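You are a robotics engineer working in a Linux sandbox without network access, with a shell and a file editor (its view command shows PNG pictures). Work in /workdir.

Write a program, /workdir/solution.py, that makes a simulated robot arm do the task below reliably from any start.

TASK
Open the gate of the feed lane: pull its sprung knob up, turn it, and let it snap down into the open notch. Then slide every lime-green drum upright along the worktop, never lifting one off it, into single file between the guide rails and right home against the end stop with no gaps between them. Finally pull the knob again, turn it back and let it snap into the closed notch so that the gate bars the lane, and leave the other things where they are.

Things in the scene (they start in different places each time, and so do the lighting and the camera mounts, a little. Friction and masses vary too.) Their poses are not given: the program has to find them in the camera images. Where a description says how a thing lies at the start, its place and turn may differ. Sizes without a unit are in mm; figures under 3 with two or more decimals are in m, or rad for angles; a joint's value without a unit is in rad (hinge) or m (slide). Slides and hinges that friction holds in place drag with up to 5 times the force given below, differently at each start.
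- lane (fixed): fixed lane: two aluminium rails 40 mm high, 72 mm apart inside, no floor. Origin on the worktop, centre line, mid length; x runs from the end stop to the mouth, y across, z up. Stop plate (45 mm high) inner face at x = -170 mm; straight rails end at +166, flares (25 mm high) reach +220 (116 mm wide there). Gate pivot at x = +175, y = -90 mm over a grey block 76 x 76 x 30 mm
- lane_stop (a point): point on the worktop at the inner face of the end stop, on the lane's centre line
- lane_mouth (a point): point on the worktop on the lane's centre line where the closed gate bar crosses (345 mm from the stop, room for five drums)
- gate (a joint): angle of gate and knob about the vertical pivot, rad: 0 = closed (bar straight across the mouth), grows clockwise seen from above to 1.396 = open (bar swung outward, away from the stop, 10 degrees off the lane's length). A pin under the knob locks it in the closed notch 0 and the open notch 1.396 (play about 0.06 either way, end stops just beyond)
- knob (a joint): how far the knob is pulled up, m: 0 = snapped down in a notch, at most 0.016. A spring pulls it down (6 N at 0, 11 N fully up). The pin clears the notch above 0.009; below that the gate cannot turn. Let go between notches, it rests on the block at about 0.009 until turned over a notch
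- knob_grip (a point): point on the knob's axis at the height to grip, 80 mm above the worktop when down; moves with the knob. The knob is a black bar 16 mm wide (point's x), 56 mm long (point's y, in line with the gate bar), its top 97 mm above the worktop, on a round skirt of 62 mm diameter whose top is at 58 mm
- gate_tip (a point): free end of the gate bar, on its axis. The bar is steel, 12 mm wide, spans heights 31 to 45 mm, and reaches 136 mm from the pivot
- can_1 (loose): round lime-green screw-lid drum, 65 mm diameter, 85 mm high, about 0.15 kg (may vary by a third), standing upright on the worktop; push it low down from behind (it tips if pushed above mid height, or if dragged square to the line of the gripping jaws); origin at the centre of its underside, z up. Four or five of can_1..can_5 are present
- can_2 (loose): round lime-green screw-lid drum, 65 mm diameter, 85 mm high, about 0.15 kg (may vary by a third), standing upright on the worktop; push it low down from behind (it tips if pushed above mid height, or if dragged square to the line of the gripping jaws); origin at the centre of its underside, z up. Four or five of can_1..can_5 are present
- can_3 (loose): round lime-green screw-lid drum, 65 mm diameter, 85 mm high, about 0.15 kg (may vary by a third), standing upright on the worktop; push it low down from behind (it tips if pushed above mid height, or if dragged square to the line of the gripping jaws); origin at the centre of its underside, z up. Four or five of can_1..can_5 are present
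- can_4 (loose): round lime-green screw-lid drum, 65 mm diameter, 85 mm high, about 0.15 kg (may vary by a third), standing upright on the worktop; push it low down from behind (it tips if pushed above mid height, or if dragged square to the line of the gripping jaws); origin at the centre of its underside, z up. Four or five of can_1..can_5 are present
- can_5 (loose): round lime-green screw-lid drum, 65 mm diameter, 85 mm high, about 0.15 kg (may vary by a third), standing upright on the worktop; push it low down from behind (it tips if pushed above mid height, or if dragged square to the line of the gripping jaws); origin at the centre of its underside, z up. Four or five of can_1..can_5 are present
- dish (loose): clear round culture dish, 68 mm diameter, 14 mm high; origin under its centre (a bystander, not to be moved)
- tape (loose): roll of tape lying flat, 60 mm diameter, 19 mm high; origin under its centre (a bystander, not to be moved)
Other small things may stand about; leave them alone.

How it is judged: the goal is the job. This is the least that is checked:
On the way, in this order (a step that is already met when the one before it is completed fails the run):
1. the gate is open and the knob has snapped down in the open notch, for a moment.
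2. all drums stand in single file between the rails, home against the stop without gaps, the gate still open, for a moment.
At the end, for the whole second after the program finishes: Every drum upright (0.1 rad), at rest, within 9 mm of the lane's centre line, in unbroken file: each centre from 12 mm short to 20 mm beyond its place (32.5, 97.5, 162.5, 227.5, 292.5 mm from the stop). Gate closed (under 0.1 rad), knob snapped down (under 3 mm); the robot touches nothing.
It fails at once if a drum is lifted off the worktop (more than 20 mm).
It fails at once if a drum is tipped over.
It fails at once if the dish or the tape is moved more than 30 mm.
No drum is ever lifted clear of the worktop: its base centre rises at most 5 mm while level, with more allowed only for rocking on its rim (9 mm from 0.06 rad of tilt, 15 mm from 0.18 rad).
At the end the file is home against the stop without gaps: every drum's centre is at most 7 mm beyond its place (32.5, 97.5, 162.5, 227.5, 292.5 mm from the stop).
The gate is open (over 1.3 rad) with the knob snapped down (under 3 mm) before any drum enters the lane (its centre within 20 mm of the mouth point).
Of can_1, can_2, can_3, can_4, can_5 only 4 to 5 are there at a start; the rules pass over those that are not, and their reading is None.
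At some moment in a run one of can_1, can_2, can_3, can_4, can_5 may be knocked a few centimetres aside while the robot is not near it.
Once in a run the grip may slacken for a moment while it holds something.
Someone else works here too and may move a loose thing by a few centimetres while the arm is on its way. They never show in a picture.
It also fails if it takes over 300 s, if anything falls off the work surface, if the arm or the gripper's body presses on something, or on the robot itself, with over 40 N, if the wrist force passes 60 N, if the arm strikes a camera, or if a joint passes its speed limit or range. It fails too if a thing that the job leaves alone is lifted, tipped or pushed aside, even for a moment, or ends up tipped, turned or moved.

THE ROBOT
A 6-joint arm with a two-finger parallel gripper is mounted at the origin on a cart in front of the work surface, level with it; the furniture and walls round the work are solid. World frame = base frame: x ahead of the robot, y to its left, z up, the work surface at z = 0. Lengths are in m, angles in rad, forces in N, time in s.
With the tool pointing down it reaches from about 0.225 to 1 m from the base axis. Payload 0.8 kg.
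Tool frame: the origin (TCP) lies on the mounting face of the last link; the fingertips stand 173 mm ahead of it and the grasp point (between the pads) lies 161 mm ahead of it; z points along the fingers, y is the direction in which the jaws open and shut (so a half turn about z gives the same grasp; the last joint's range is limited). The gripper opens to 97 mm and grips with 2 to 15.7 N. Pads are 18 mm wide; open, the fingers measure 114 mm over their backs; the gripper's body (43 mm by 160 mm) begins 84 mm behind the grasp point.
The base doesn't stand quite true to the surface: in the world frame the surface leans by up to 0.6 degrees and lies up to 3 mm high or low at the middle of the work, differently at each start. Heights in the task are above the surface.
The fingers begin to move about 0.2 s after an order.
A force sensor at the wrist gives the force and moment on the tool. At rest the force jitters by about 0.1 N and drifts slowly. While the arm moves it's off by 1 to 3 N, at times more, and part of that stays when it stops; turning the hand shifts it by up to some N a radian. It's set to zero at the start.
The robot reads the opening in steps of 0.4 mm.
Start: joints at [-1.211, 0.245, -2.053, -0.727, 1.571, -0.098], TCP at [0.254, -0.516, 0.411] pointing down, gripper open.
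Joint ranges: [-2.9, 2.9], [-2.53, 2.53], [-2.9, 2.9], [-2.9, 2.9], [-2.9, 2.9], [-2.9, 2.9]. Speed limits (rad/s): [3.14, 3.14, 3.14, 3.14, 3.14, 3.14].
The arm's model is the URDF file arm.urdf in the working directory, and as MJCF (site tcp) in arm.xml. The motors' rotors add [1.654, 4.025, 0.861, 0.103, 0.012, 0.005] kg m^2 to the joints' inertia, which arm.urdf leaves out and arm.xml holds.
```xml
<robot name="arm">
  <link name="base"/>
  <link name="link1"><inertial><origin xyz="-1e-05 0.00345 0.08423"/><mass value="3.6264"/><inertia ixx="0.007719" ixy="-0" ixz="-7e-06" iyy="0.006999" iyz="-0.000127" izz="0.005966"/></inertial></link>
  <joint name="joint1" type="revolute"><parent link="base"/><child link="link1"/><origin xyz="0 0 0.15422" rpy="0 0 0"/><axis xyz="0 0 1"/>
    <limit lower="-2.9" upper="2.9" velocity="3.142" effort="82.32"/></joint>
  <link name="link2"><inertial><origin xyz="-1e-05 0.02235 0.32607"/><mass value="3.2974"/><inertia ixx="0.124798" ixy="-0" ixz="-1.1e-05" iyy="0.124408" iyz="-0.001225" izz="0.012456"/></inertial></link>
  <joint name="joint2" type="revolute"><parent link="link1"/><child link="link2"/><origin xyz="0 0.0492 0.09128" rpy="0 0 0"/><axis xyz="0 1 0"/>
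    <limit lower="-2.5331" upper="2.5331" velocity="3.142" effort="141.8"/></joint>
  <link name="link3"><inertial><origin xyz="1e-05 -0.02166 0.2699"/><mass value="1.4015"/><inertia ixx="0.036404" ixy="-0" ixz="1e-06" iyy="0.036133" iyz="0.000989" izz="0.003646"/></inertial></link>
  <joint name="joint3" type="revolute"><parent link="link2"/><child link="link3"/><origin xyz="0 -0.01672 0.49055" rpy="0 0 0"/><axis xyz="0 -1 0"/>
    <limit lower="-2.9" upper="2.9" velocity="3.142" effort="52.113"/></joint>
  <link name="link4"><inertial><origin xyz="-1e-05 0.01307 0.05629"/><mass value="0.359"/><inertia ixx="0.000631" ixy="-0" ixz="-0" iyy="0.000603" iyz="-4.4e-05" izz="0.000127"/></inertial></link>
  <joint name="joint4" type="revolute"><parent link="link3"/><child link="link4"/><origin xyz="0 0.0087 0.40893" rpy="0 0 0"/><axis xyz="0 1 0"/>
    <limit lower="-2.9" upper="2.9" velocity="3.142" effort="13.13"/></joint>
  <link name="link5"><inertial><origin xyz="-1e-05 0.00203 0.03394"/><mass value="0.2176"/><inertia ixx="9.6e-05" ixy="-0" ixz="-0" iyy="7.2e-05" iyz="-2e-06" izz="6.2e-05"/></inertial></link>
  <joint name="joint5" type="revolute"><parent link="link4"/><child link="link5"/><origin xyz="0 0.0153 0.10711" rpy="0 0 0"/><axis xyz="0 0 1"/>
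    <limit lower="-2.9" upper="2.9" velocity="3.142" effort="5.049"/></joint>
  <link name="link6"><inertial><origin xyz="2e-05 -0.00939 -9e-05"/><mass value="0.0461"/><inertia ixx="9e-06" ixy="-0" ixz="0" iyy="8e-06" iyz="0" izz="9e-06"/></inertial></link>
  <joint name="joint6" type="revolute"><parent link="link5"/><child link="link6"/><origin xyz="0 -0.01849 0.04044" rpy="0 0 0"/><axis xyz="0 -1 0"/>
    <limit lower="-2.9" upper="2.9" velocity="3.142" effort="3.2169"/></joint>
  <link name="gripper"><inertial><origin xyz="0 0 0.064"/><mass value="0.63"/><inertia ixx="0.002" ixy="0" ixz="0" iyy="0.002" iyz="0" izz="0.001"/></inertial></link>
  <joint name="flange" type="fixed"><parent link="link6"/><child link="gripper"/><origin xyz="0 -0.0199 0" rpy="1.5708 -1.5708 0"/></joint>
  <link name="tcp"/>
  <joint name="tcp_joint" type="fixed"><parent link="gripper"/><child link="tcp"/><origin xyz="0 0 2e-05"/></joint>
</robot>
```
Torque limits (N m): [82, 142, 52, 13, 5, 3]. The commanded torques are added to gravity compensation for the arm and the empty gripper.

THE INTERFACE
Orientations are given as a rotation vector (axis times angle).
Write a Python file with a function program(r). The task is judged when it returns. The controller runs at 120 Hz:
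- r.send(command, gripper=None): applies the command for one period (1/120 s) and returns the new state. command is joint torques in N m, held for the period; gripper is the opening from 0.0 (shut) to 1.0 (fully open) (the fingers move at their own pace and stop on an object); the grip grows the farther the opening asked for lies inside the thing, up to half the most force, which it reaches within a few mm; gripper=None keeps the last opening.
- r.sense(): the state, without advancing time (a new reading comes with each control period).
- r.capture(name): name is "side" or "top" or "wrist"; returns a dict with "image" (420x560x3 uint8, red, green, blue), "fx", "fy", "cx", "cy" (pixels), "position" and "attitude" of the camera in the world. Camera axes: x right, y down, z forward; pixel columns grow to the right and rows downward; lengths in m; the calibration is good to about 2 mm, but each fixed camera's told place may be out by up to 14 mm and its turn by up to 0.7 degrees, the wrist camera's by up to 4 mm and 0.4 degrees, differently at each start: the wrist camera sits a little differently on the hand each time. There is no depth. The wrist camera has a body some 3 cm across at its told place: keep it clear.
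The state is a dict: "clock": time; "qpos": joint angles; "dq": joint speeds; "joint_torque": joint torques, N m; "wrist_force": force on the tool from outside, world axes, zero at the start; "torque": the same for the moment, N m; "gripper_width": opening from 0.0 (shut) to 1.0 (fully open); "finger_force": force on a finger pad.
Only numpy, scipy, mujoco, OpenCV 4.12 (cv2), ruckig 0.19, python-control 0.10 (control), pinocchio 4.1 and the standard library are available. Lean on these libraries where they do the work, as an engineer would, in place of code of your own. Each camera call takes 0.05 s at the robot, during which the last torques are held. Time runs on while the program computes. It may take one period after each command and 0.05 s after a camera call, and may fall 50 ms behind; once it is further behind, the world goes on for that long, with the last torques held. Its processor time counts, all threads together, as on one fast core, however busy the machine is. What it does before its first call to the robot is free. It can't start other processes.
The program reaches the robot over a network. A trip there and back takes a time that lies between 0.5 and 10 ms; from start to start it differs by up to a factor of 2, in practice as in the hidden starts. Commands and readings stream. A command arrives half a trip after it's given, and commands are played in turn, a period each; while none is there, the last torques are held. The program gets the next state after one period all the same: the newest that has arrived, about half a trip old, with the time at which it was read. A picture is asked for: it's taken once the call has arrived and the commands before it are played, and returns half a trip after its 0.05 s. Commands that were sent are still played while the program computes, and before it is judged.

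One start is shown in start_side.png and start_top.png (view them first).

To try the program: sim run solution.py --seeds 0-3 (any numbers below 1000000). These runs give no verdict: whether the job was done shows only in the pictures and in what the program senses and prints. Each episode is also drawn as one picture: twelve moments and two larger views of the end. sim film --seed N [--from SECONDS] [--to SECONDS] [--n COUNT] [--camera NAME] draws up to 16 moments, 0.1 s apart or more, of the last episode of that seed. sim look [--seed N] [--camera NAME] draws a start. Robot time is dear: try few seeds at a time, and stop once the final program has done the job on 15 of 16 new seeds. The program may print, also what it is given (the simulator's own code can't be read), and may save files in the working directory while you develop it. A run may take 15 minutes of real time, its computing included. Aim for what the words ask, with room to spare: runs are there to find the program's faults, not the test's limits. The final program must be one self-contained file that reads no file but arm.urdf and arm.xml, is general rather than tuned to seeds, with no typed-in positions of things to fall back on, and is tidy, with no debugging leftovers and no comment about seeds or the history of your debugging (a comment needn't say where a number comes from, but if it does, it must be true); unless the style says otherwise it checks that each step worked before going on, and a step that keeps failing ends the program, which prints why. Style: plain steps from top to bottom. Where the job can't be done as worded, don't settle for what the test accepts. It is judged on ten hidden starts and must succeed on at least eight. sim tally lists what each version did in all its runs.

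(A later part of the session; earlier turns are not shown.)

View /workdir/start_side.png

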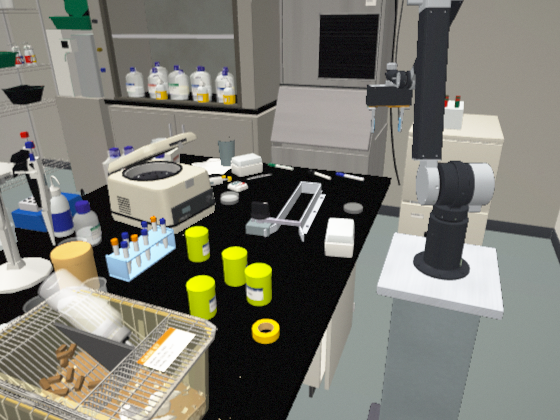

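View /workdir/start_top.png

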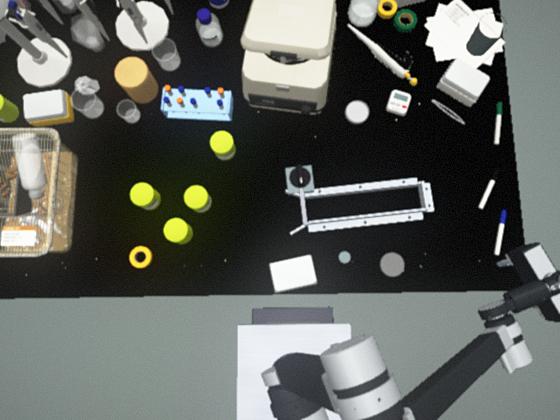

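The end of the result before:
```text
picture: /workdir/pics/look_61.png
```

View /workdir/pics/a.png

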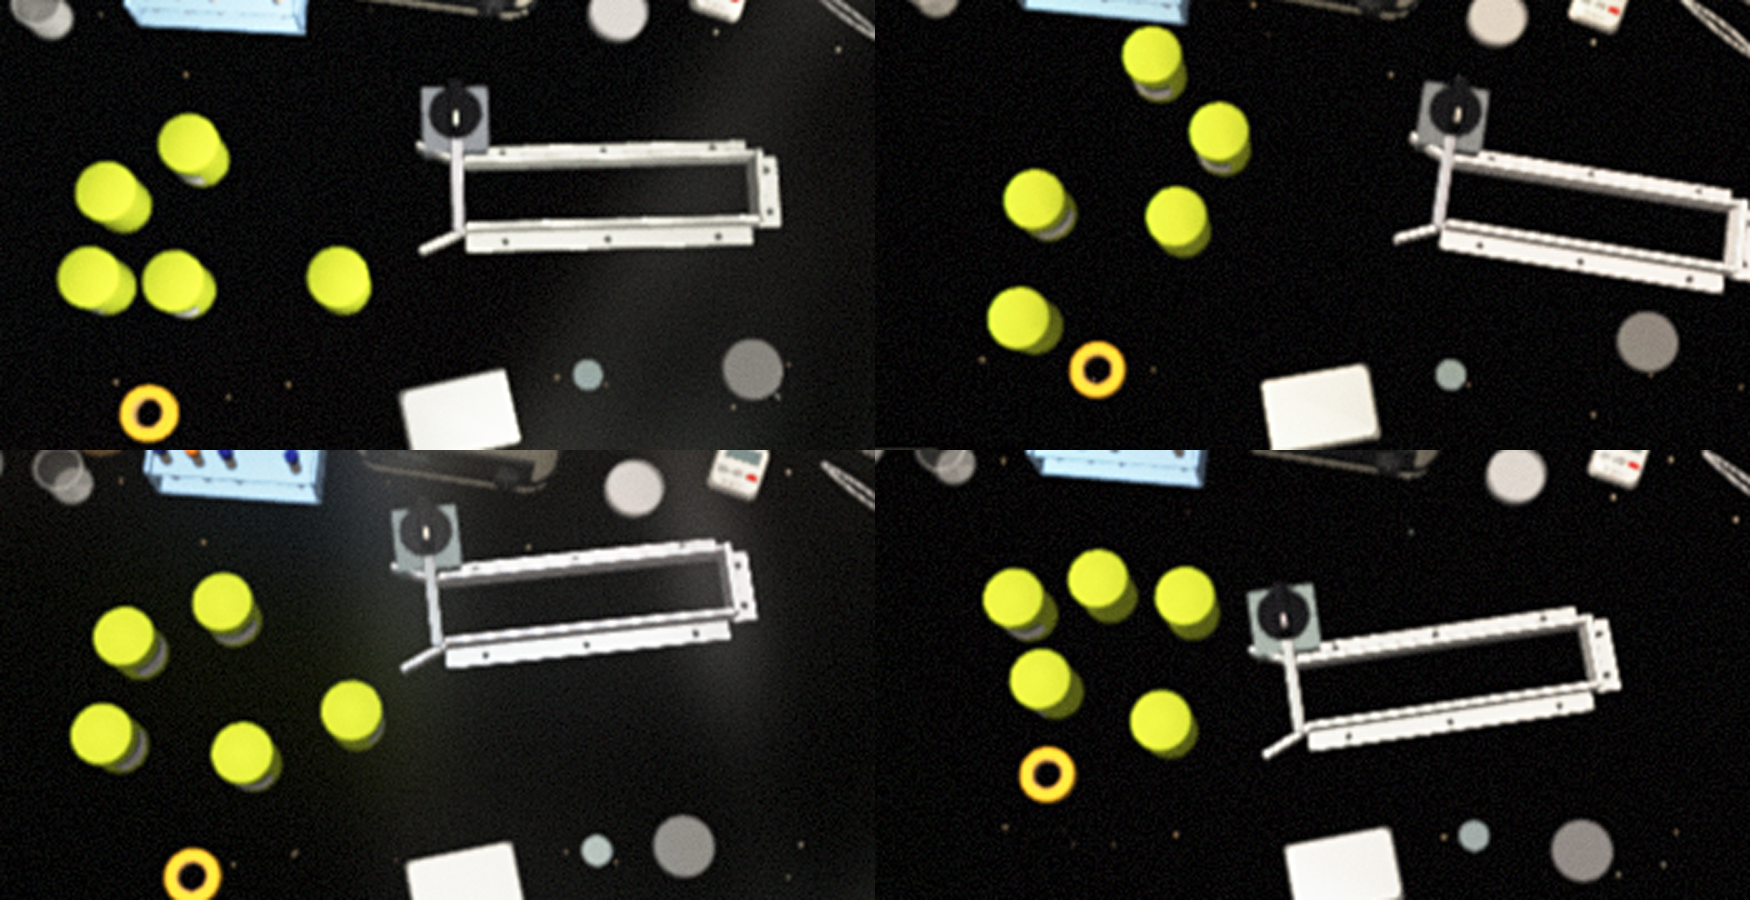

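```bash
cd /workdir && cat > dev/p_const.py <<'EOF'
# The things, as described. The lane's parts are in the lane's own frame.
DRUM_RADIUS, DRUM_HEIGHT = 0.0325, 0.085
STOP_X, RAIL_END_X, RAIL_Y, RAIL_HEIGHT = -0.170, 0.166, 0.036, 0.040
FLARE_END = (0.220, 0.058)
PIVOT = np.array([0.175, -0.090])
BLOCK_HALF = 0.038
GATE_CLOSED, GATE_OPEN = 0.0, 1.396
BAR_LENGTH, BAR_HALF_WIDTH, BAR_TOP = 0.136, 0.006, 0.045
KNOB_WIDTH, KNOB_TOP, SKIRT_RADIUS = 0.016, 0.097, 0.031
# Seen in the pictures: the rails' feet and the white pointer on top of the knob.
FOOT_Y = 0.062
POINTER_RADIUS = 0.016

EOF
cat > dev/p_vision.py <<'EOF'
# ---------------------------------------------------------------- seeing

def grid(xs, ys):
    return np.stack(np.meshgrid(xs, ys, indexing="ij"), axis=-1)


def box(x0, x1, y0, y1):
    return np.array([[x0, y0], [x1, y0], [x1, y1], [x0, y1]])


def bar_direction(angle):
    return np.stack([np.sin(angle), np.cos(angle)], axis=-1)


class Lane:
    """The lane's frame on the worktop."""

    def __init__(self, x, y, yaw):
        self.origin, self.yaw = np.array([x, y]), yaw
        self.hand_yaw = wrap(yaw - np.pi / 2)  # jaws along the lane, camera on the knob's side

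    def to_bench(self, xy):
        return self.origin + np.asarray(xy) @ turn(self.yaw).T

    def to_lane(self, xy):
        return (np.asarray(xy) - self.origin) @ turn(self.yaw)


class View:
    """One picture, with the camera's told pose put right by a shift and a turn of its own."""

    def __init__(self, shot, arm, correction):
        self.shot, self.arm = shot, arm
        self.focal = np.array([shot["fx"], shot["fy"]])
        self.centre = np.array([shot["cx"], shot["cy"]])
        red, green, blue = cv2.split(shot["image"].astype(np.float32))
        self.bright = np.maximum(np.maximum(red, green), blue)
        self.white = np.minimum(np.minimum(red, green), blue)
        self.lime = np.clip(green - blue - 3 * np.maximum(red - green - 5, 0), 0, None)
        self.aim(correction)

    def aim(self, correction):
        told = Rotation.from_rotvec(self.shot["attitude"]).as_matrix()
        position = self.shot["position"] + told @ correction[:3] - self.arm.bench_origin
        self.position = self.arm.bench_rotation.T @ position
        self.axes = self.arm.bench_rotation.T @ told @ Rotation.from_rotvec(correction[3:]).as_matrix()
        return self

    def pixels(self, xy, z):
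        local = (xy - self.position[:2]) @ self.axes[:2] + (z - self.position[2]) * self.axes[2]
        return self.centre + self.focal * local[..., :2] / np.maximum(local[..., 2:], 1e-3)

    def on_plane(self, pixels, z):
        rays = ((pixels - self.centre) / self.focal) @ self.axes.T[:2] + self.axes[:, 2]
        return self.position[:2] + rays[..., :2] * (z - self.position[2]) / rays[..., 2:]

    def sample(self, channel, xy, z):
        """A channel's values at a 2-D array of places on the plane at height z."""
        return cv2.remap(channel, self.pixels(xy, z).astype(np.float32), None, cv2.INTER_LINEAR)

    def edges(self, channel, xy, normals, z, reach):
        """Where the channel falls most steeply along each normal, and by how much."""
        steps = np.linspace(-reach - 0.002, reach + 0.002, round(4000 * reach) + 9)
        profile = self.sample(channel, xy[:, None] + steps[:, None] * normals[:, None], z)
        fall = profile[:, :-4] - profile[:, 4:]
        peak = fall.max(axis=1, keepdims=True)
        near = np.abs(np.arange(fall.shape[1]) - fall.argmax(axis=1)[:, None]) <= 6
        weight = np.clip(fall - 0.5 * peak, 0, None) * near + 1e-9
        offset = weight @ steps[2:-2] / weight.sum(axis=1)
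        return xy + offset[:, None] * normals, peak[:, 0] * (np.abs(offset) < reach)


def match_lane(view, around, reach, yaws):
    """Rough pose of the lane: the best match of its bright outline on the dark worktop."""
    cell = 0.004
    parts = [(box(-0.17, 0.13, -0.085, 0.085), -0.6), (box(-0.17, 0.16, -FOOT_Y, FOOT_Y), 1),
             (box(-0.20, -0.17, -0.04, 0.04), 1), (box(-0.165, 0.22, -0.03, 0.03), -0.6),
             (box(0.169, 0.181, -0.05, 0.04), 3), (box(0.137, 0.213, -0.128, -0.052), 0.5)]
    half = 66
    span = np.arange(-round(reach / cell) - half, round(reach / cell) + half + 1) * cell
    places = around + grid(span, span)
    picture = np.clip((view.sample(view.white, places, 0.025) - 60) / 80, 0, 1)
    best = (-np.inf, None)
    for yaw in yaws:
        template = np.zeros((2 * half + 1, 2 * half + 1), np.float32)
        for corners, value in parts:
            corners = (corners @ turn(yaw).T / cell + half)[:, ::-1]
            cv2.fillConvexPoly(template, np.int32(16 * corners), value, shift=4)
        _, score, _, (j, i) = cv2.minMaxLoc(cv2.matchTemplate(picture, template, cv2.TM_CCORR))
        if score > best[0]:
            best = (score, Lane(*places[i + half, j + half], yaw))
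    if best[0] < 400:
        raise Failure("the lane is not to be seen")
    return best[1]


def find_drums(view):
    """Centres of the drums within the arm's reach whose whole lid shows."""
    cell = 0.002
    places = grid(np.arange(0.15, 0.9, cell), np.arange(-0.7, 0.8, cell))
    lime = view.sample(view.lime, places, DRUM_HEIGHT)
    room = cell * cv2.distanceTransform(np.uint8(lime > 90), cv2.DIST_L2, cv2.DIST_MASK_PRECISE)
    spots = places[(room > DRUM_RADIUS - 0.006) & (np.linalg.norm(places, axis=-1) < 0.92)]
    if not len(spots):
        return []
    # A drum's side can be as bright as its lid, so the rim's far half counts most.
    spokes = bar_direction(np.linspace(0, 2 * np.pi, 48, endpoint=False))
    weight = np.where((spots - view.position[:2]) @ spokes.T > 0, 1.0, 0.3)
    inside, outside = (view.sample(view.lime, spots[:, None] + radius * spokes, DRUM_HEIGHT)
                       for radius in (DRUM_RADIUS - 0.003, DRUM_RADIUS + 0.003))
    score = ((inside - outside) * weight).sum(axis=1) / weight.sum(axis=1)
    drums = []
    while score.max() > 40:
        centre = spots[score.argmax()]
        for reach in (0.005, 0.003):
            rim, fall = view.edges(view.lime, centre + DRUM_RADIUS * spokes, spokes, DRUM_HEIGHT, reach)
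            trust = np.sqrt(np.clip(fall, 0, None) / max(fall.max(), 1))
            centre = least_squares(
                lambda c: 1000 * trust * (np.linalg.norm(rim - c, axis=1) - DRUM_RADIUS),
                centre, loss="cauchy", f_scale=0.7, x_scale=0.001).x
        score[np.linalg.norm(spots - spots[score.argmax()], axis=1) < 0.055] = 0
        drums.append(centre)
    return drums


def rough_gate_angle(view, lane):
    angles = np.arange(-0.2, 1.6, 0.01)
    radii = np.linspace(0.06, 0.13, 24)[:, None]
    axis = PIVOT + radii * bar_direction(angles)[:, None]
    aside = 0.011 * bar_direction(angles + np.pi / 2)[:, None]
    left, middle, right = (view.sample(view.white, lane.to_bench(axis + k * aside), BAR_TOP)
                           for k in (-1, 0, 1))
    contrast = np.median(middle - (left + right) / 2, axis=1)
    if contrast.max() < 30:
        raise Failure("the gate bar is not to be seen")
    return angles[np.argmax(np.convolve(contrast, np.ones(7), "same"))]


def find_pointer(view, near):
    """Pixel at the middle of the knob's pointer, or None."""
    span = np.arange(-0.03, 0.03, 0.0005)
    places = near + grid(span, span)
    patch = view.sample(view.white, places, KNOB_TOP)
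    thin = cv2.morphologyEx(patch, cv2.MORPH_TOPHAT, np.ones((19, 19), np.uint8))
    count, labels = cv2.connectedComponents(np.uint8(thin > 0.5 * thin.max()))
    for label in range(1, count):
        blob = labels == label
        middle = np.average(places[blob], axis=0, weights=thin[blob])
        border = cv2.dilate(np.uint8(blob), np.ones((9, 9))) > cv2.dilate(np.uint8(blob), np.ones((7, 7)))
        on_black = np.percentile(patch[border], 80) < 0.6 * patch[blob].max()
        if 120 < blob.sum() < 600 and on_black and np.linalg.norm(middle - near) < 0.016:
            return view.pixels(middle, KNOB_TOP)
    return None


def pointer_place(lane, gate):
    return lane.to_bench(PIVOT + POINTER_RADIUS * bar_direction(gate))


def lane_edges(gate):
    """Straight top edges as (points, outward normal, height): the bar's two, then the rails'."""
    along = PIVOT + np.linspace(0.062, 0.12, 20)[:, None] * bar_direction(gate)
    aside = bar_direction(gate + np.pi / 2)
    xs = np.linspace(STOP_X + 0.01, 0.125, 30)
    return ([(along + side * BAR_HALF_WIDTH * aside, side * aside, BAR_TOP) for side in (1, -1)]
            + [(np.c_[xs, np.full(30, side * RAIL_Y)], np.array([0.0, -side]), RAIL_HEIGHT)
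               for side in (1, -1)])


def trace_edge(view, lane, edge, reach):
    """Pixels on an edge, if the face below it is turned away and so cannot be mistaken for it."""
    points, normal, z = edge
    if (lane.to_lane(view.position[:2]) - points[0]) @ normal > 0:
        return np.zeros((0, 2))
    normals = np.tile(turn(lane.yaw) @ normal, (len(points), 1))
    found, fall = view.edges(view.white, lane.to_bench(points), normals, z, reach)
    pixels = view.pixels(found, z)
    clear_of_fingers = (pixels > 5).all(axis=1) & (pixels < (555, 243)).all(axis=1)
    return pixels[(fall > 40) & clear_of_fingers]


def edge_misfit(view, lane, edge, pixels):
    points, normal, z = edge
    return 1000 * (lane.to_lane(view.on_plane(pixels, z)) - points[0]) @ normal


def fit_lane(views, lane):
    """The lane's pose and the wrist camera's correction that make all views agree."""
    x = np.r_[lane.origin, lane.yaw, rough_gate_angle(views[0], lane), np.zeros(6)]
    prior = np.repeat([0.003, 0.005], 3)
    for reach in (0.010, 0.004, 0.003):
        lane = Lane(*x[:3])
        traces = [[trace_edge(view.aim(x[4:]), lane, edge, reach) for edge in lane_edges(x[3])]
                  for view in views]
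        pointers = [find_pointer(view, pointer_place(lane, x[3])) for view in views]

        def misfit(x):
            lane, edges, parts = Lane(*x[:3]), lane_edges(x[3]), [0.5 * x[4:] / prior]
            for view, pixels, pointer in zip(views, traces, pointers):
                view.aim(x[4:])
                parts += [edge_misfit(view, lane, *pair) for pair in zip(edges, pixels)]
                if pointer is not None:
                    off = view.on_plane(pointer, KNOB_TOP) - pointer_place(lane, x[3])
                    parts.append(np.tile(1000 * off, 15))
            return np.concatenate(parts)

        fit = least_squares(misfit, x, loss="soft_l1", f_scale=0.5, x_scale=0.002, max_nfev=25)
        x = fit.x
    if sum(pointer is not None for pointer in pointers) < 2 or np.median(np.abs(fit.fun)) > 0.8:
        raise Failure("the pictures of the lane do not fit its shape")
    return Lane(*x[:3]), x[4:]


def read_gate(view, lane):
    """The gate's angle, from its bar, and the knob's lift, from the pointer's parallax."""
    angle = rough_gate_angle(view, lane)
    traces = [trace_edge(view, lane, edge, 0.006) for edge in lane_edges(angle)[:2]]
    if sum(map(len, traces)) >= 5:
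        angle = least_squares(
            lambda a: np.concatenate([edge_misfit(view, lane, *pair)
                                      for pair in zip(lane_edges(a[0]), traces)]),
            [angle], loss="soft_l1", f_scale=0.5).x[0]
    place = pointer_place(lane, angle)
    pointer = find_pointer(view, place)
    if pointer is None:
        raise Failure("the knob is not to be seen")
    lift = least_squares(lambda h: view.pixels(place, KNOB_TOP + h[0]) - pointer, [0.0], x_scale=0.001)
    return angle, lift.x[0]


def fit_top_camera(view, pixels, places, heights):
    """The top camera's correction that puts known points at the pixels where it saw them."""
    def misfit(x):
        view.aim(x)
        offs = [view.pixels(xy, z) - pixel for pixel, xy, z in zip(pixels, places, heights)]
        return np.r_[np.concatenate(offs), 0.3 * x / np.repeat([0.010, 0.008], 3)]

    start = least_squares(misfit, np.zeros(6), loss="soft_l1", f_scale=0.5, x_scale=0.01).x
    return least_squares(misfit, start, loss="cauchy", f_scale=0.7, x_scale=0.01).x


EOF
cat > dev/p_plan.py <<'EOF'
# ---------------------------------------------------------------- finding a way

class Chart:
    """What stands on the worktop round the lane, from a top picture, in the lane's frame.

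    Everything matters to a drum and the fingers. Things larger than the tape or the dish
    are taken to be tall, and the hand's body and its camera keep clear of them too.
    """

    CELL = 0.002
    CORNER = np.array([-0.26, -0.46])
    PLACES = CORNER + CELL * grid(np.arange(600), np.arange(460))

    def __init__(self, view, lane, drums):
        self.lane = lane
        bright = cv2.GaussianBlur(view.sample(view.bright, lane.to_bench(self.PLACES), 0.0), (0, 0), 1.2)
        relief = cv2.morphologyEx(bright, cv2.MORPH_TOPHAT, np.ones((21, 21), np.uint8))
        things = np.uint8((bright > 110) | (relief > 32))
        for drum in drums:
            ring = drum + (DRUM_RADIUS + 0.006) * bar_direction(np.linspace(0, 2 * np.pi, 24))
            self.erase(things, view, ring, DRUM_HEIGHT)
        for part, height in [(box(-0.21, 0.232, -0.072, 0.072), BAR_TOP),
                             (box(0.127, 0.223, -0.138, -0.042), KNOB_TOP),
                             (self.swing(0.014), BAR_TOP)]:
            self.erase(things, view, lane.to_bench(part), height)
        _, labels, stats, _ = cv2.connectedComponentsWithStats(things)
        area = np.r_[0, stats[1:, cv2.CC_STAT_AREA]][labels] * self.CELL ** 2
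        disc = cv2.getStructuringElement(cv2.MORPH_ELLIPSE, (41, 41))
        tall = cv2.morphologyEx(np.uint8(area > 0.075 ** 2), cv2.MORPH_CLOSE, disc)
        self.things = np.uint8(area > 0.015 ** 2) | tall
        self.fill(self.things, PIVOT + box(-BLOCK_HALF, BLOCK_HALF, -BLOCK_HALF, BLOCK_HALF))
        for side in (1, -1):
            self.fill(self.things, box(STOP_X - 0.03, RAIL_END_X, side * RAIL_Y, side * FOOT_Y))
            flare = np.array([(RAIL_END_X, RAIL_Y), FLARE_END]) * (1, side)
            self.fill(self.things, np.r_[flare, flare + (0, side * 0.005)])
        self.tall_distance = self.distance_map(tall)
        self.swing_distance = self.distance_map(self.fill(np.zeros_like(tall), self.swing(BAR_HALF_WIDTH)))

    @staticmethod
    def swing(half_width, first=GATE_CLOSED - 0.07, last=GATE_OPEN + 0.07):
        """Points whose hull is the ground that the gate bar covers between two angles."""
        axis = np.r_[[PIVOT], PIVOT + BAR_LENGTH * bar_direction(np.linspace(first, last, 12))]
        return (axis[:, None] + half_width * bar_direction(np.arange(8) * np.pi / 4)).reshape(-1, 2)

    def fill(self, layer, points, value=1):
        cells = np.int32(16 * (points - self.CORNER) / self.CELL)[:, ::-1]
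        return cv2.fillConvexPoly(layer, cv2.convexHull(cells.copy()), value, shift=4)

    def erase(self, layer, view, outline, height):
        """Take out the patch of worktop that a known upright shape hides."""
        hidden = np.r_[outline, view.on_plane(view.pixels(outline, height), 0.0)]
        self.fill(layer, self.lane.to_lane(hidden), 0)

    def distance_map(self, layer):
        return self.CELL * cv2.distanceTransform(1 - layer, cv2.DIST_L2, cv2.DIST_MASK_PRECISE)

    def low_distance(self, gate, drums):
        layer = self.fill(self.things.copy(), self.swing(BAR_HALF_WIDTH, gate - 0.06, gate + 0.06))
        for drum in drums:
            self.fill(layer, drum + DRUM_RADIUS * bar_direction(np.linspace(0, 2 * np.pi, 24)))
        return self.distance_map(layer)

    def read(self, layer, xy):
        cells = np.rint((xy - self.CORNER) / self.CELL).astype(int)
        return layer[np.clip(cells[..., 0], 0, layer.shape[0] - 1),
                     np.clip(cells[..., 1], 0, layer.shape[1] - 1)]

    def hand_room(self, xy, yaw):
        """Clearance of the hand's body and camera; yaw counts from the jaws lying along the lane."""
        body = xy[..., None, :] + grid(np.linspace(-0.08, 0.08, 5), [-0.022, 0.022]).reshape(-1, 2) @ turn(yaw).T
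        from_knob = np.linalg.norm(body - PIVOT, axis=-1) - SKIRT_RADIUS
        camera = self.read(self.tall_distance, xy + turn(yaw) @ (0, -0.083)) - 0.022
        return np.minimum(np.minimum(self.read(self.tall_distance, body), from_knob).min(axis=-1), camera)

    def finger_room(self, low, xy, yaw, gap):
        backs = grid([-gap / 2 - 0.006, gap / 2 + 0.006], [-0.006, 0.006]).reshape(-1, 2)
        return self.read(low, xy[..., None, :] + backs @ turn(yaw).T).min(axis=-1) - 0.005

    def in_swing(self, drum):
        return self.read(self.swing_distance, drum) < DRUM_RADIUS + 0.008


def plan_slide(chart, gate, drum, others, park):
    """Corners (x, y, yaw) of a way for a gripped drum, in the lane's frame, or None.

    The drum only ever goes along the line of the jaws, or turns on the spot. The way ends
    in front of the mouth or, to park the drum, anywhere well clear of the gate's swing.
    """
    cell = 0.01
    half_turn = [(1, 0), (2, 1), (1, 1), (1, 2), (0, 1), (-1, 2), (-1, 1), (-2, 1), (-1, 0)]
    strides = np.array([(i, -j) for i, j in half_turn[:0:-1]] + half_turn)
    yaws = np.arctan2(strides[:, 1], strides[:, 0])
    yaws[0] = -np.pi
    start = np.rint((drum - (0.15, -0.34)) / cell).astype(int)
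    shape = (70, 68)
    if not (0 <= start[0] < shape[0] and 0 <= start[1] < shape[1]):
        return None
    places = drum + cell * (grid(np.arange(shape[0]), np.arange(shape[1])) - start)

    def dearness(room, least, ample):
        return np.where(room < least, np.inf, 12 * np.clip(1 - room / ample, 0, None) ** 2)

    low = chart.low_distance(gate, others)
    drum_room = chart.read(low, places) - DRUM_RADIUS
    on_bench = chart.lane.to_bench(places)
    reach = np.linalg.norm(on_bench, axis=-1)
    shoulder = np.arctan2(on_bench[..., 1], on_bench[..., 0]) - 0.057 / reach
    ground = 1 + dearness(drum_room, min(0.005, drum_room[tuple(start)] - 0.001), 0.028)
    ground[(reach < 0.3) | (reach > 0.88)] = np.inf
    cost = np.array([ground + dearness(chart.finger_room(low, places, yaw, 2 * DRUM_RADIUS), 0.004, 0.02)
                     + dearness(chart.hand_room(places, yaw), 0.006, 0.035)
                     + np.where(np.abs(shoulder - chart.lane.hand_yaw - yaw) < 2.75, 0, np.inf)
                     for yaw in yaws])
    opening = np.array([dearness(chart.finger_room(low, places, yaw, DRUM_GAP), 0.004, 0.02) for yaw in yaws])

    # One node per yaw and place for going, a second for turning, and one to start from.
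    going = np.arange(cost.size).reshape(cost.shape)
    turning, source = going + cost.size, 2 * cost.size
    here = (slice(None), *start)
    links = [(going, turning, np.full(cost.shape, 0.03)),
             (turning[:-1], turning[1:], 0.012 * (cost[:-1] + cost[1:])),
             (np.full(len(yaws), source), going[here], 0.05 * (cost + opening)[here])]
    for k, stride in enumerate(strides):
        a = (k, *(slice(max(0, -s), n - max(0, s)) for s, n in zip(stride, shape)))
        b = (k, *(slice(max(0, s), n - max(0, -s)) for s, n in zip(stride, shape)))
        links.append((going[a], going[b], cell * np.hypot(*stride) * (cost[a] + cost[b]) / 2))
    tails, heads, lengths = (np.concatenate([link[i].ravel() for link in links]) for i in range(3))
    usable = np.isfinite(lengths)
    graph = csr_matrix((lengths[usable], (tails[usable], heads[usable])), shape=(source + 1,) * 2)
    total, previous = dijkstra(graph, directed=False, indices=source, return_predecessors=True)

    if park:
        spare = chart.read(chart.swing_distance, places) - DRUM_RADIUS
        ending = 0.05 * (cost + opening) + np.where(spare > 0.025, 0, np.inf)
    else:
        ending = np.full(cost.shape, np.inf)
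        ending[len(yaws) // 2][(np.abs(places - (ENTRY_X, 0)) <= cell / 2).all(axis=-1)] = 0
    total = total[:cost.size] + ending.ravel()
    node = total.argmin()
    if not np.isfinite(total[node]):
        return None
    nodes = []
    while node != source:
        nodes.append(node)
        node = previous[node]
    nodes = np.array(nodes[::-1])
    goes = np.r_[False, nodes < cost.size, False]
    corners = nodes[goes[1:-1] & ~(goes[:-2] & goes[2:])]
    k, i, j = np.unravel_index(corners, cost.shape)
    way = np.c_[places[i, j], yaws[k]]
    if not park:
        on_centre_line = np.abs(way[:, 1] - way[-1, 1]) < 1e-6
        way = np.r_[way[:1], way]
        way[1:, 1][np.logical_and.accumulate(on_centre_line[::-1])[::-1]] = 0
    return way


EOF
cat > dev/t_top.py <<'EOF'
import pickle,time,sys,os
exec(''.join(open(f'dev/p_{n}.py').read() for n in ['head','const','arm','vision','plan']))
DRUM_GAP=.086; ENTRY_X=.25
class A: bench_rotation=np.eye(3); bench_origin=np.zeros(3)
log,pics=pickle.load(open('dev/p1.pkl','rb')); ref=pics[0]
sift=cv2.SIFT_create(); kr,dr=sift.detectAndCompute(ref['image'],None)
tiles=[]; rng=np.random.default_rng(0)
for s in range(1,61):
    im=cv2.imread(f'pics/look_{s}.png')[:,:,::-1].copy()
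    k,d=sift.detectAndCompute(im,None); ms=[a for a,b in cv2.BFMatcher().knnMatch(d,dr,k=2) if a.distance<.8*b.distance]
    H,_=cv2.findHomography(np.float32([k[m.queryIdx].pt for m in ms]),np.float32([kr[m.trainIdx].pt for m in ms]),cv2.RANSAC,2.)
    v=View(dict(ref,image=cv2.warpPerspective(im,H,(560,420),flags=cv2.INTER_CUBIC)),A,np.zeros(6))
    t0=time.time(); lane=match_lane(v,np.array([.55,0]),.4,np.radians(np.arange(0,360,3))); lane=match_lane(v,lane.origin,.02,lane.yaw+np.radians(np.arange(-3,3,.5))); t1=time.time()
    ds=find_drums(v); t2=time.time(); ch=Chart(v,lane,ds); t3=time.time()
    pic=v.sample(v.shot['image'],lane.to_bench(ch.PLACES),0.).copy()//2; pic[...,0][ch.things>0]=200; pic[...,2][ch.tall_distance==0]=255
    px=lambda p:tuple(int(x) for x in ((p[:2]-ch.CORNER)/ch.CELL)[::-1])
    D=[lane.to_lane(d) for d in ds]; msg=''; n=0
    for d in D: cv2.circle(pic,px(d),16,(255,255,255))
    while D:
        sw=[i for i,d in enumerate(D) if ch.in_swing(d)] if 'F' not in msg else []
        for i in sorted(sw or range(len(D)),key=lambda i:np.linalg.norm(D[i]-(.25,0))):
            n+=1; w=plan_slide(ch,0 if sw else GATE_OPEN,D[i],D[:i]+D[i+1:],bool(sw))
            if w is not None: break
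        else: msg+=' STUCK'; break
        msg+=f" {'P' if sw else 'F'}{len(w)}:{np.abs(np.diff(w[:,2])).sum():.1f}"
        cv2.polylines(pic,[np.int32([px(p) for p in w])],False,(0,255,255) if sw else (0,255,0))
        if sw: D[i]=w[-1,:2]
        else: D.pop(i)
    print(s,lane.to_bench(PIVOT).round(3),round(lane.hand_yaw,2),len(ds),'t %.2f %.2f %.2f %.2f'%(t1-t0,t2-t1,t3-t2,(time.time()-t3)/n),msg)
    pic=np.ascontiguousarray(pic[100:,40:-60].transpose(1,0,2)[:,::-1,::-1]); cv2.putText(pic,str(s),(5,20),0,.7,(255,255,255)); tiles.append(pic)
for k in range(4): cv2.imwrite(f'pics/m{k}.png',np.vstack([np.hstack((tiles+tiles)[16*k+4*i:16*k+4*i+4]) for i in range(4)]))
EOF
python dev/t_top.py
```

View /workdir/pics/m1.png

```text
1 [0.643 0.094] 0.14 5 t 0.71 0.13 0.12 0.27  F5:0.8 F7:0.8 F5:1.6 F5:0.5 F5:0.5
2 [0.718 0.015] -0.16 5 t 0.67 0.14 0.10 0.29  F7:2.0 F5:0.5 F7:2.4 F7:0.8 F7:0.8
3 [0.607 0.017] 0.03 5 t 0.63 0.14 0.12 0.29  F7:2.0 F5:0.8 F5:1.1 F5:0.5 F5:0.5
4 [ 0.634 -0.077] -0.16 5 t 0.66 0.16 0.12 0.30  F8:2.5 F5:0.8 F5:0.5 F5:0.5 F7:1.1
5 [ 0.641 -0.005] -0.08 5 t 0.87 0.17 0.12 0.29  P2:0.0 P2:0.0 F5:0.8 F5:0.5 F7:2.4 F5:1.1 F5:0.5
6 [ 0.654 -0.02 ] -0.03 4 t 0.66 0.17 0.11 0.29  F7:2.7 F3:0.0 F5:0.5 F5:0.5
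7 [ 0.651 -0.044] -0.11 4 t 0.84 0.14 0.13 0.30  F5:0.5 F5:0.8 F5:0.5 F5:0.5
8 [0.618 0.022] 0.08 5 t 0.72 0.14 0.11 0.29  P2:0.0 F5:0.8 F5:0.5 F5:1.1 F5:0.5 F5:0.5
9 [ 0.65 -0.03] 0.08 4 t 0.66 0.13 0.11 0.26  P2:0.0 F7:1.1 F5:1.1 F9:2.7 F5:0.5
10 [ 0.665 -0.065] -0.12 4 t 0.67 0.11 0.12 0.24  F7:0.8 F7:1.4 F5:0.5 F5:0.5
11 [ 0.564 -0.086] -0.17 5 t 0.54 0.11 0.09 0.26  F5:0.8 F5:1.6 F5:0.5 F5:0.5 F5:0.5
12 [0.681 0.047] -0.12 4 t 0.57 0.10 0.09 0.26  P4:0.5 F5:1.6 F3:0.0 F6:1.4 F5:0.5
13 [ 0.685 -0.033] -0.08 4 t 0.67 0.14 0.13 0.30  F5:1.1 F5:0.5 F5:0.8 F5:0.5
14 [ 0.564 -0.032] 0.11 4 t 0.77 0.15 0.11 0.33  F5:0.8 F5:0.5 F7:1.1 F5:0.8
15 [ 0.662 -0.061] -0.16 4 t 0.77 0.15 0.12 0.32  F5:0.5 F5:0.5 F5:0.8 F5:0.5
16 [ 0.628 -0.076] -0.07 5 t 0.81 0.17 0.12 0.30  F7:1.1 F5:0.5 F7:1.6 F5:0.5 F5:0.5
17 [ 0.593 -0.082] -0.05 4 t 0.63 0.12 0.11 0.28  F5:0.5 F7:2.4 F5:0.5 F5:0.5
18 [0.586 0.015] -0.16 5 t 0.68 0.14 0.12 0.29  F7:0.9 F7:1.1 F5:0.8 F5:0.8 F5:0.5
19 [ 0.646 -0.021] -0.16 4 t 0.76 0.15 0.12 0.32  P2:0.0 F5:1.6 F5:0.5 F5:0.8 F5:0.5
20 [0.644 0.003] 0.0 5 t 0.80 0.20 0.12 0.30  F5:1.1 F5:0.5 F5:0.8 F5:0.5 F5:0.5
21 [ 0.675 -0.091] -0.14 4 t 0.65 0.14 0.15 0.31  F5:0.5 F7:2.0 F5:0.5 F5:0.5
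22 [ 0.575 -0.017] 0.05 5 t 0.54 0.21 0.14 0.31  F5:0.8 F7:2.4 F5:0.5 F5:0.8 F5:0.5
23 [ 0.647 -0.143] -0.14 5 t 0.80 0.14 0.10 0.26  F5:0.5 F5:0.5 F5:2.7 F5:0.5 F7:1.1
24 [ 0.632 -0.013] 0.0 5 t 0.75 0.20 0.11 0.28  F5:0.8 F5:0.8 F5:1.1 F7:1.1 F3:0.0
25 [ 0.673 -0.01 ] -0.05 4 t 0.90 0.18 0.13 0.29  P2:0.0 F5:0.5 F5:1.6 F7:1.1 F5:0.5
26 [ 0.637 -0.008] 0.06 5 t 0.76 0.16 0.12 0.27  P2:0.0 P2:0.0 F5:1.6 F5:0.5 F5:1.6 F5:0.5 F5:0.8
27 [0.645 0.075] -0.08 4 t 0.66 0.14 0.10 0.30  P2:0.0 F5:0.8 F7:2.0 F5:0.5 F5:0.5
28 [0.633 0.061] -0.17 5 t 0.71 0.14 0.13 0.27  P2:0.0 F5:0.5 F5:1.6 F5:0.5 F5:0.5 STUCK
29 [ 0.677 -0.045] -0.08 4 t 0.71 0.14 0.12 0.33  P2:0.0 F5:0.8 F7:1.6 F5:0.5 F5:0.5
30 [ 0.623 -0.119] 0.03 4 t 0.64 0.11 0.11 0.30  F5:0.5 F5:0.5 F5:0.5 F5:0.5
31 [ 0.575 -0.023] -0.02 5 t 0.65 0.14 0.10 0.28  P2:0.0 F3:0.0 F11:2.0 F5:1.1 F5:0.8 F5:0.5
32 [ 0.697 -0.033] -0.08 4 t 0.62 0.12 0.11 0.29  P2:0.0 F5:0.5 F5:1.1 F7:2.7 F5:0.5
33 [ 0.589 -0.109] -0.08 4 t 0.75 0.18 0.14 0.35  F5:0.5 F5:0.8 F5:0.8 F5:0.5
34 [0.618 0.006] 0.03 5 t 0.63 0.14 0.11 0.28  F5:0.8 F9:3.1 F5:0.5 F5:0.5 F5:0.5
35 [ 0.635 -0.046] 0.14 4 t 0.79 0.13 0.10 0.28  F5:0.5 F5:0.5 F5:0.5 F5:0.5
36 [0.678 0.056] -0.03 4 t 0.78 0.17 0.12 0.31  P2:0.0 F3:0.0 F5:0.8 F5:1.1 F3:0.0
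37 [0.663 0.039] 0.05 4 t 0.51 0.15 0.13 0.27  P2:0.0 F7:1.6 F11:3.0 F5:0.8 F5:0.5
38 [ 0.566 -0.018] 0.03 4 t 0.66 0.10 0.11 0.31  P2:0.0 F7:1.6 F5:0.5 F7:2.4 F5:0.8
39 [ 0.673 -0.081] -0.08 4 t 0.83 0.14 0.11 0.30  F5:0.8 F5:0.8 F7:1.6 F5:0.5
40 [ 0.674 -0.049] -0.16 4 t 0.78 0.18 0.13 0.33  F5:0.8 F5:1.1 F7:0.9 F5:0.8
41 [0.711 0.051] 0.1 5 t 0.79 0.19 0.14 0.29  F7:1.6 F5:0.5 F7:1.1 F5:0.5 F5:0.5
42 [0.653 0.02 ] 0.06 5 t 0.76 0.30 0.13 0.29  F7:1.6 F5:1.1 F5:0.5 F5:0.8 F5:0.5
43 [0.624 0.008] 0.11 4 t 0.66 0.12 0.07 0.25  F7:1.1 F5:0.5 F5:0.5 F5:0.5
44 [0.6   0.091] 0.16 4 t 0.63 0.18 0.10 0.29  F7:1.6 F5:0.8 F11:3.0 F5:0.8
45 [ 0.675 -0.005] 0.1 4 t 0.70 0.15 0.09 0.27  F5:0.8 F5:0.8 F5:0.5 F5:0.5
46 [ 0.634 -0.062] 0.03 5 t 0.66 0.18 0.11 0.27  F7:1.1 F5:1.1 F5:0.5 F5:0.5 F5:0.5
47 [ 0.603 -0.023] -0.14 5 t 0.64 0.18 0.12 0.27  P2:0.0 F5:0.8 F9:2.4 F5:0.5 F5:0.5 F5:0.5
48 [0.579 0.003] 0.05 4 t 0.65 0.18 0.13 0.31  F5:1.6 F7:2.4 F5:0.5 F5:0.5
49 [0.594 0.026] 0.03 5 t 0.76 0.17 0.13 0.29  P2:0.0 F5:1.1 F7:2.4 F5:0.5 F7:1.1 F5:0.5
50 [0.6   0.075] 0.16 5 t 0.76 0.19 0.12 0.25  P2:0.0 F5:0.5 F26:9.3 F7:2.0 F5:0.5 F5:0.8
51 [ 0.639 -0.08 ] -0.11 4 t 0.79 0.12 0.10 0.24  F5:1.6 F5:0.8 F3:0.0 F5:0.5
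52 [0.709 0.061] -0.17 4 t 0.64 0.16 0.11 0.25  F5:1.1 F7:2.0 F7:2.0 F7:1.1
53 [ 0.599 -0.09 ] 0.14 5 t 0.69 0.15 0.13 0.31  F7:1.6 F5:0.5 F5:0.5 F5:0.8 F5:0.5
54 [ 0.662 -0.076] 0.01 5 t 0.80 0.16 0.12 0.31  F5:0.5 F5:0.5 F5:0.8 F5:0.5 F5:0.5
55 [ 0.651 -0.084] -0.11 4 t 0.71 0.15 0.13 0.28  F5:0.8 F5:0.5 F5:0.5 F5:0.5
56 [ 0.588 -0.067] 0.07 5 t 0.71 0.15 0.12 0.26  F9:2.7 F5:0.5 F5:1.6 F5:0.5 F5:0.5
57 [ 0.608 -0.124] -0.07 4 t 0.88 0.15 0.12 0.28  F5:0.8 F4:0.5 F5:0.5 F5:0.5
58 [0.715 0.024] -0.11 4 t 0.69 1.05 0.09 0.31  F5:1.6 F5:0.8 F5:1.6 F7:1.1
59 [ 0.645 -0.098] -0.05 5 t 0.64 1.15 0.11 0.26  F5:0.5 F5:0.5 F7:1.1 F5:0.5 F5:0.8
60 [ 0.598 -0.089] 0.17 5 t 0.69 1.04 0.12 0.28  F7:1.7 F5:1.6 F5:0.5 F5:0.8 F5:0.5
```

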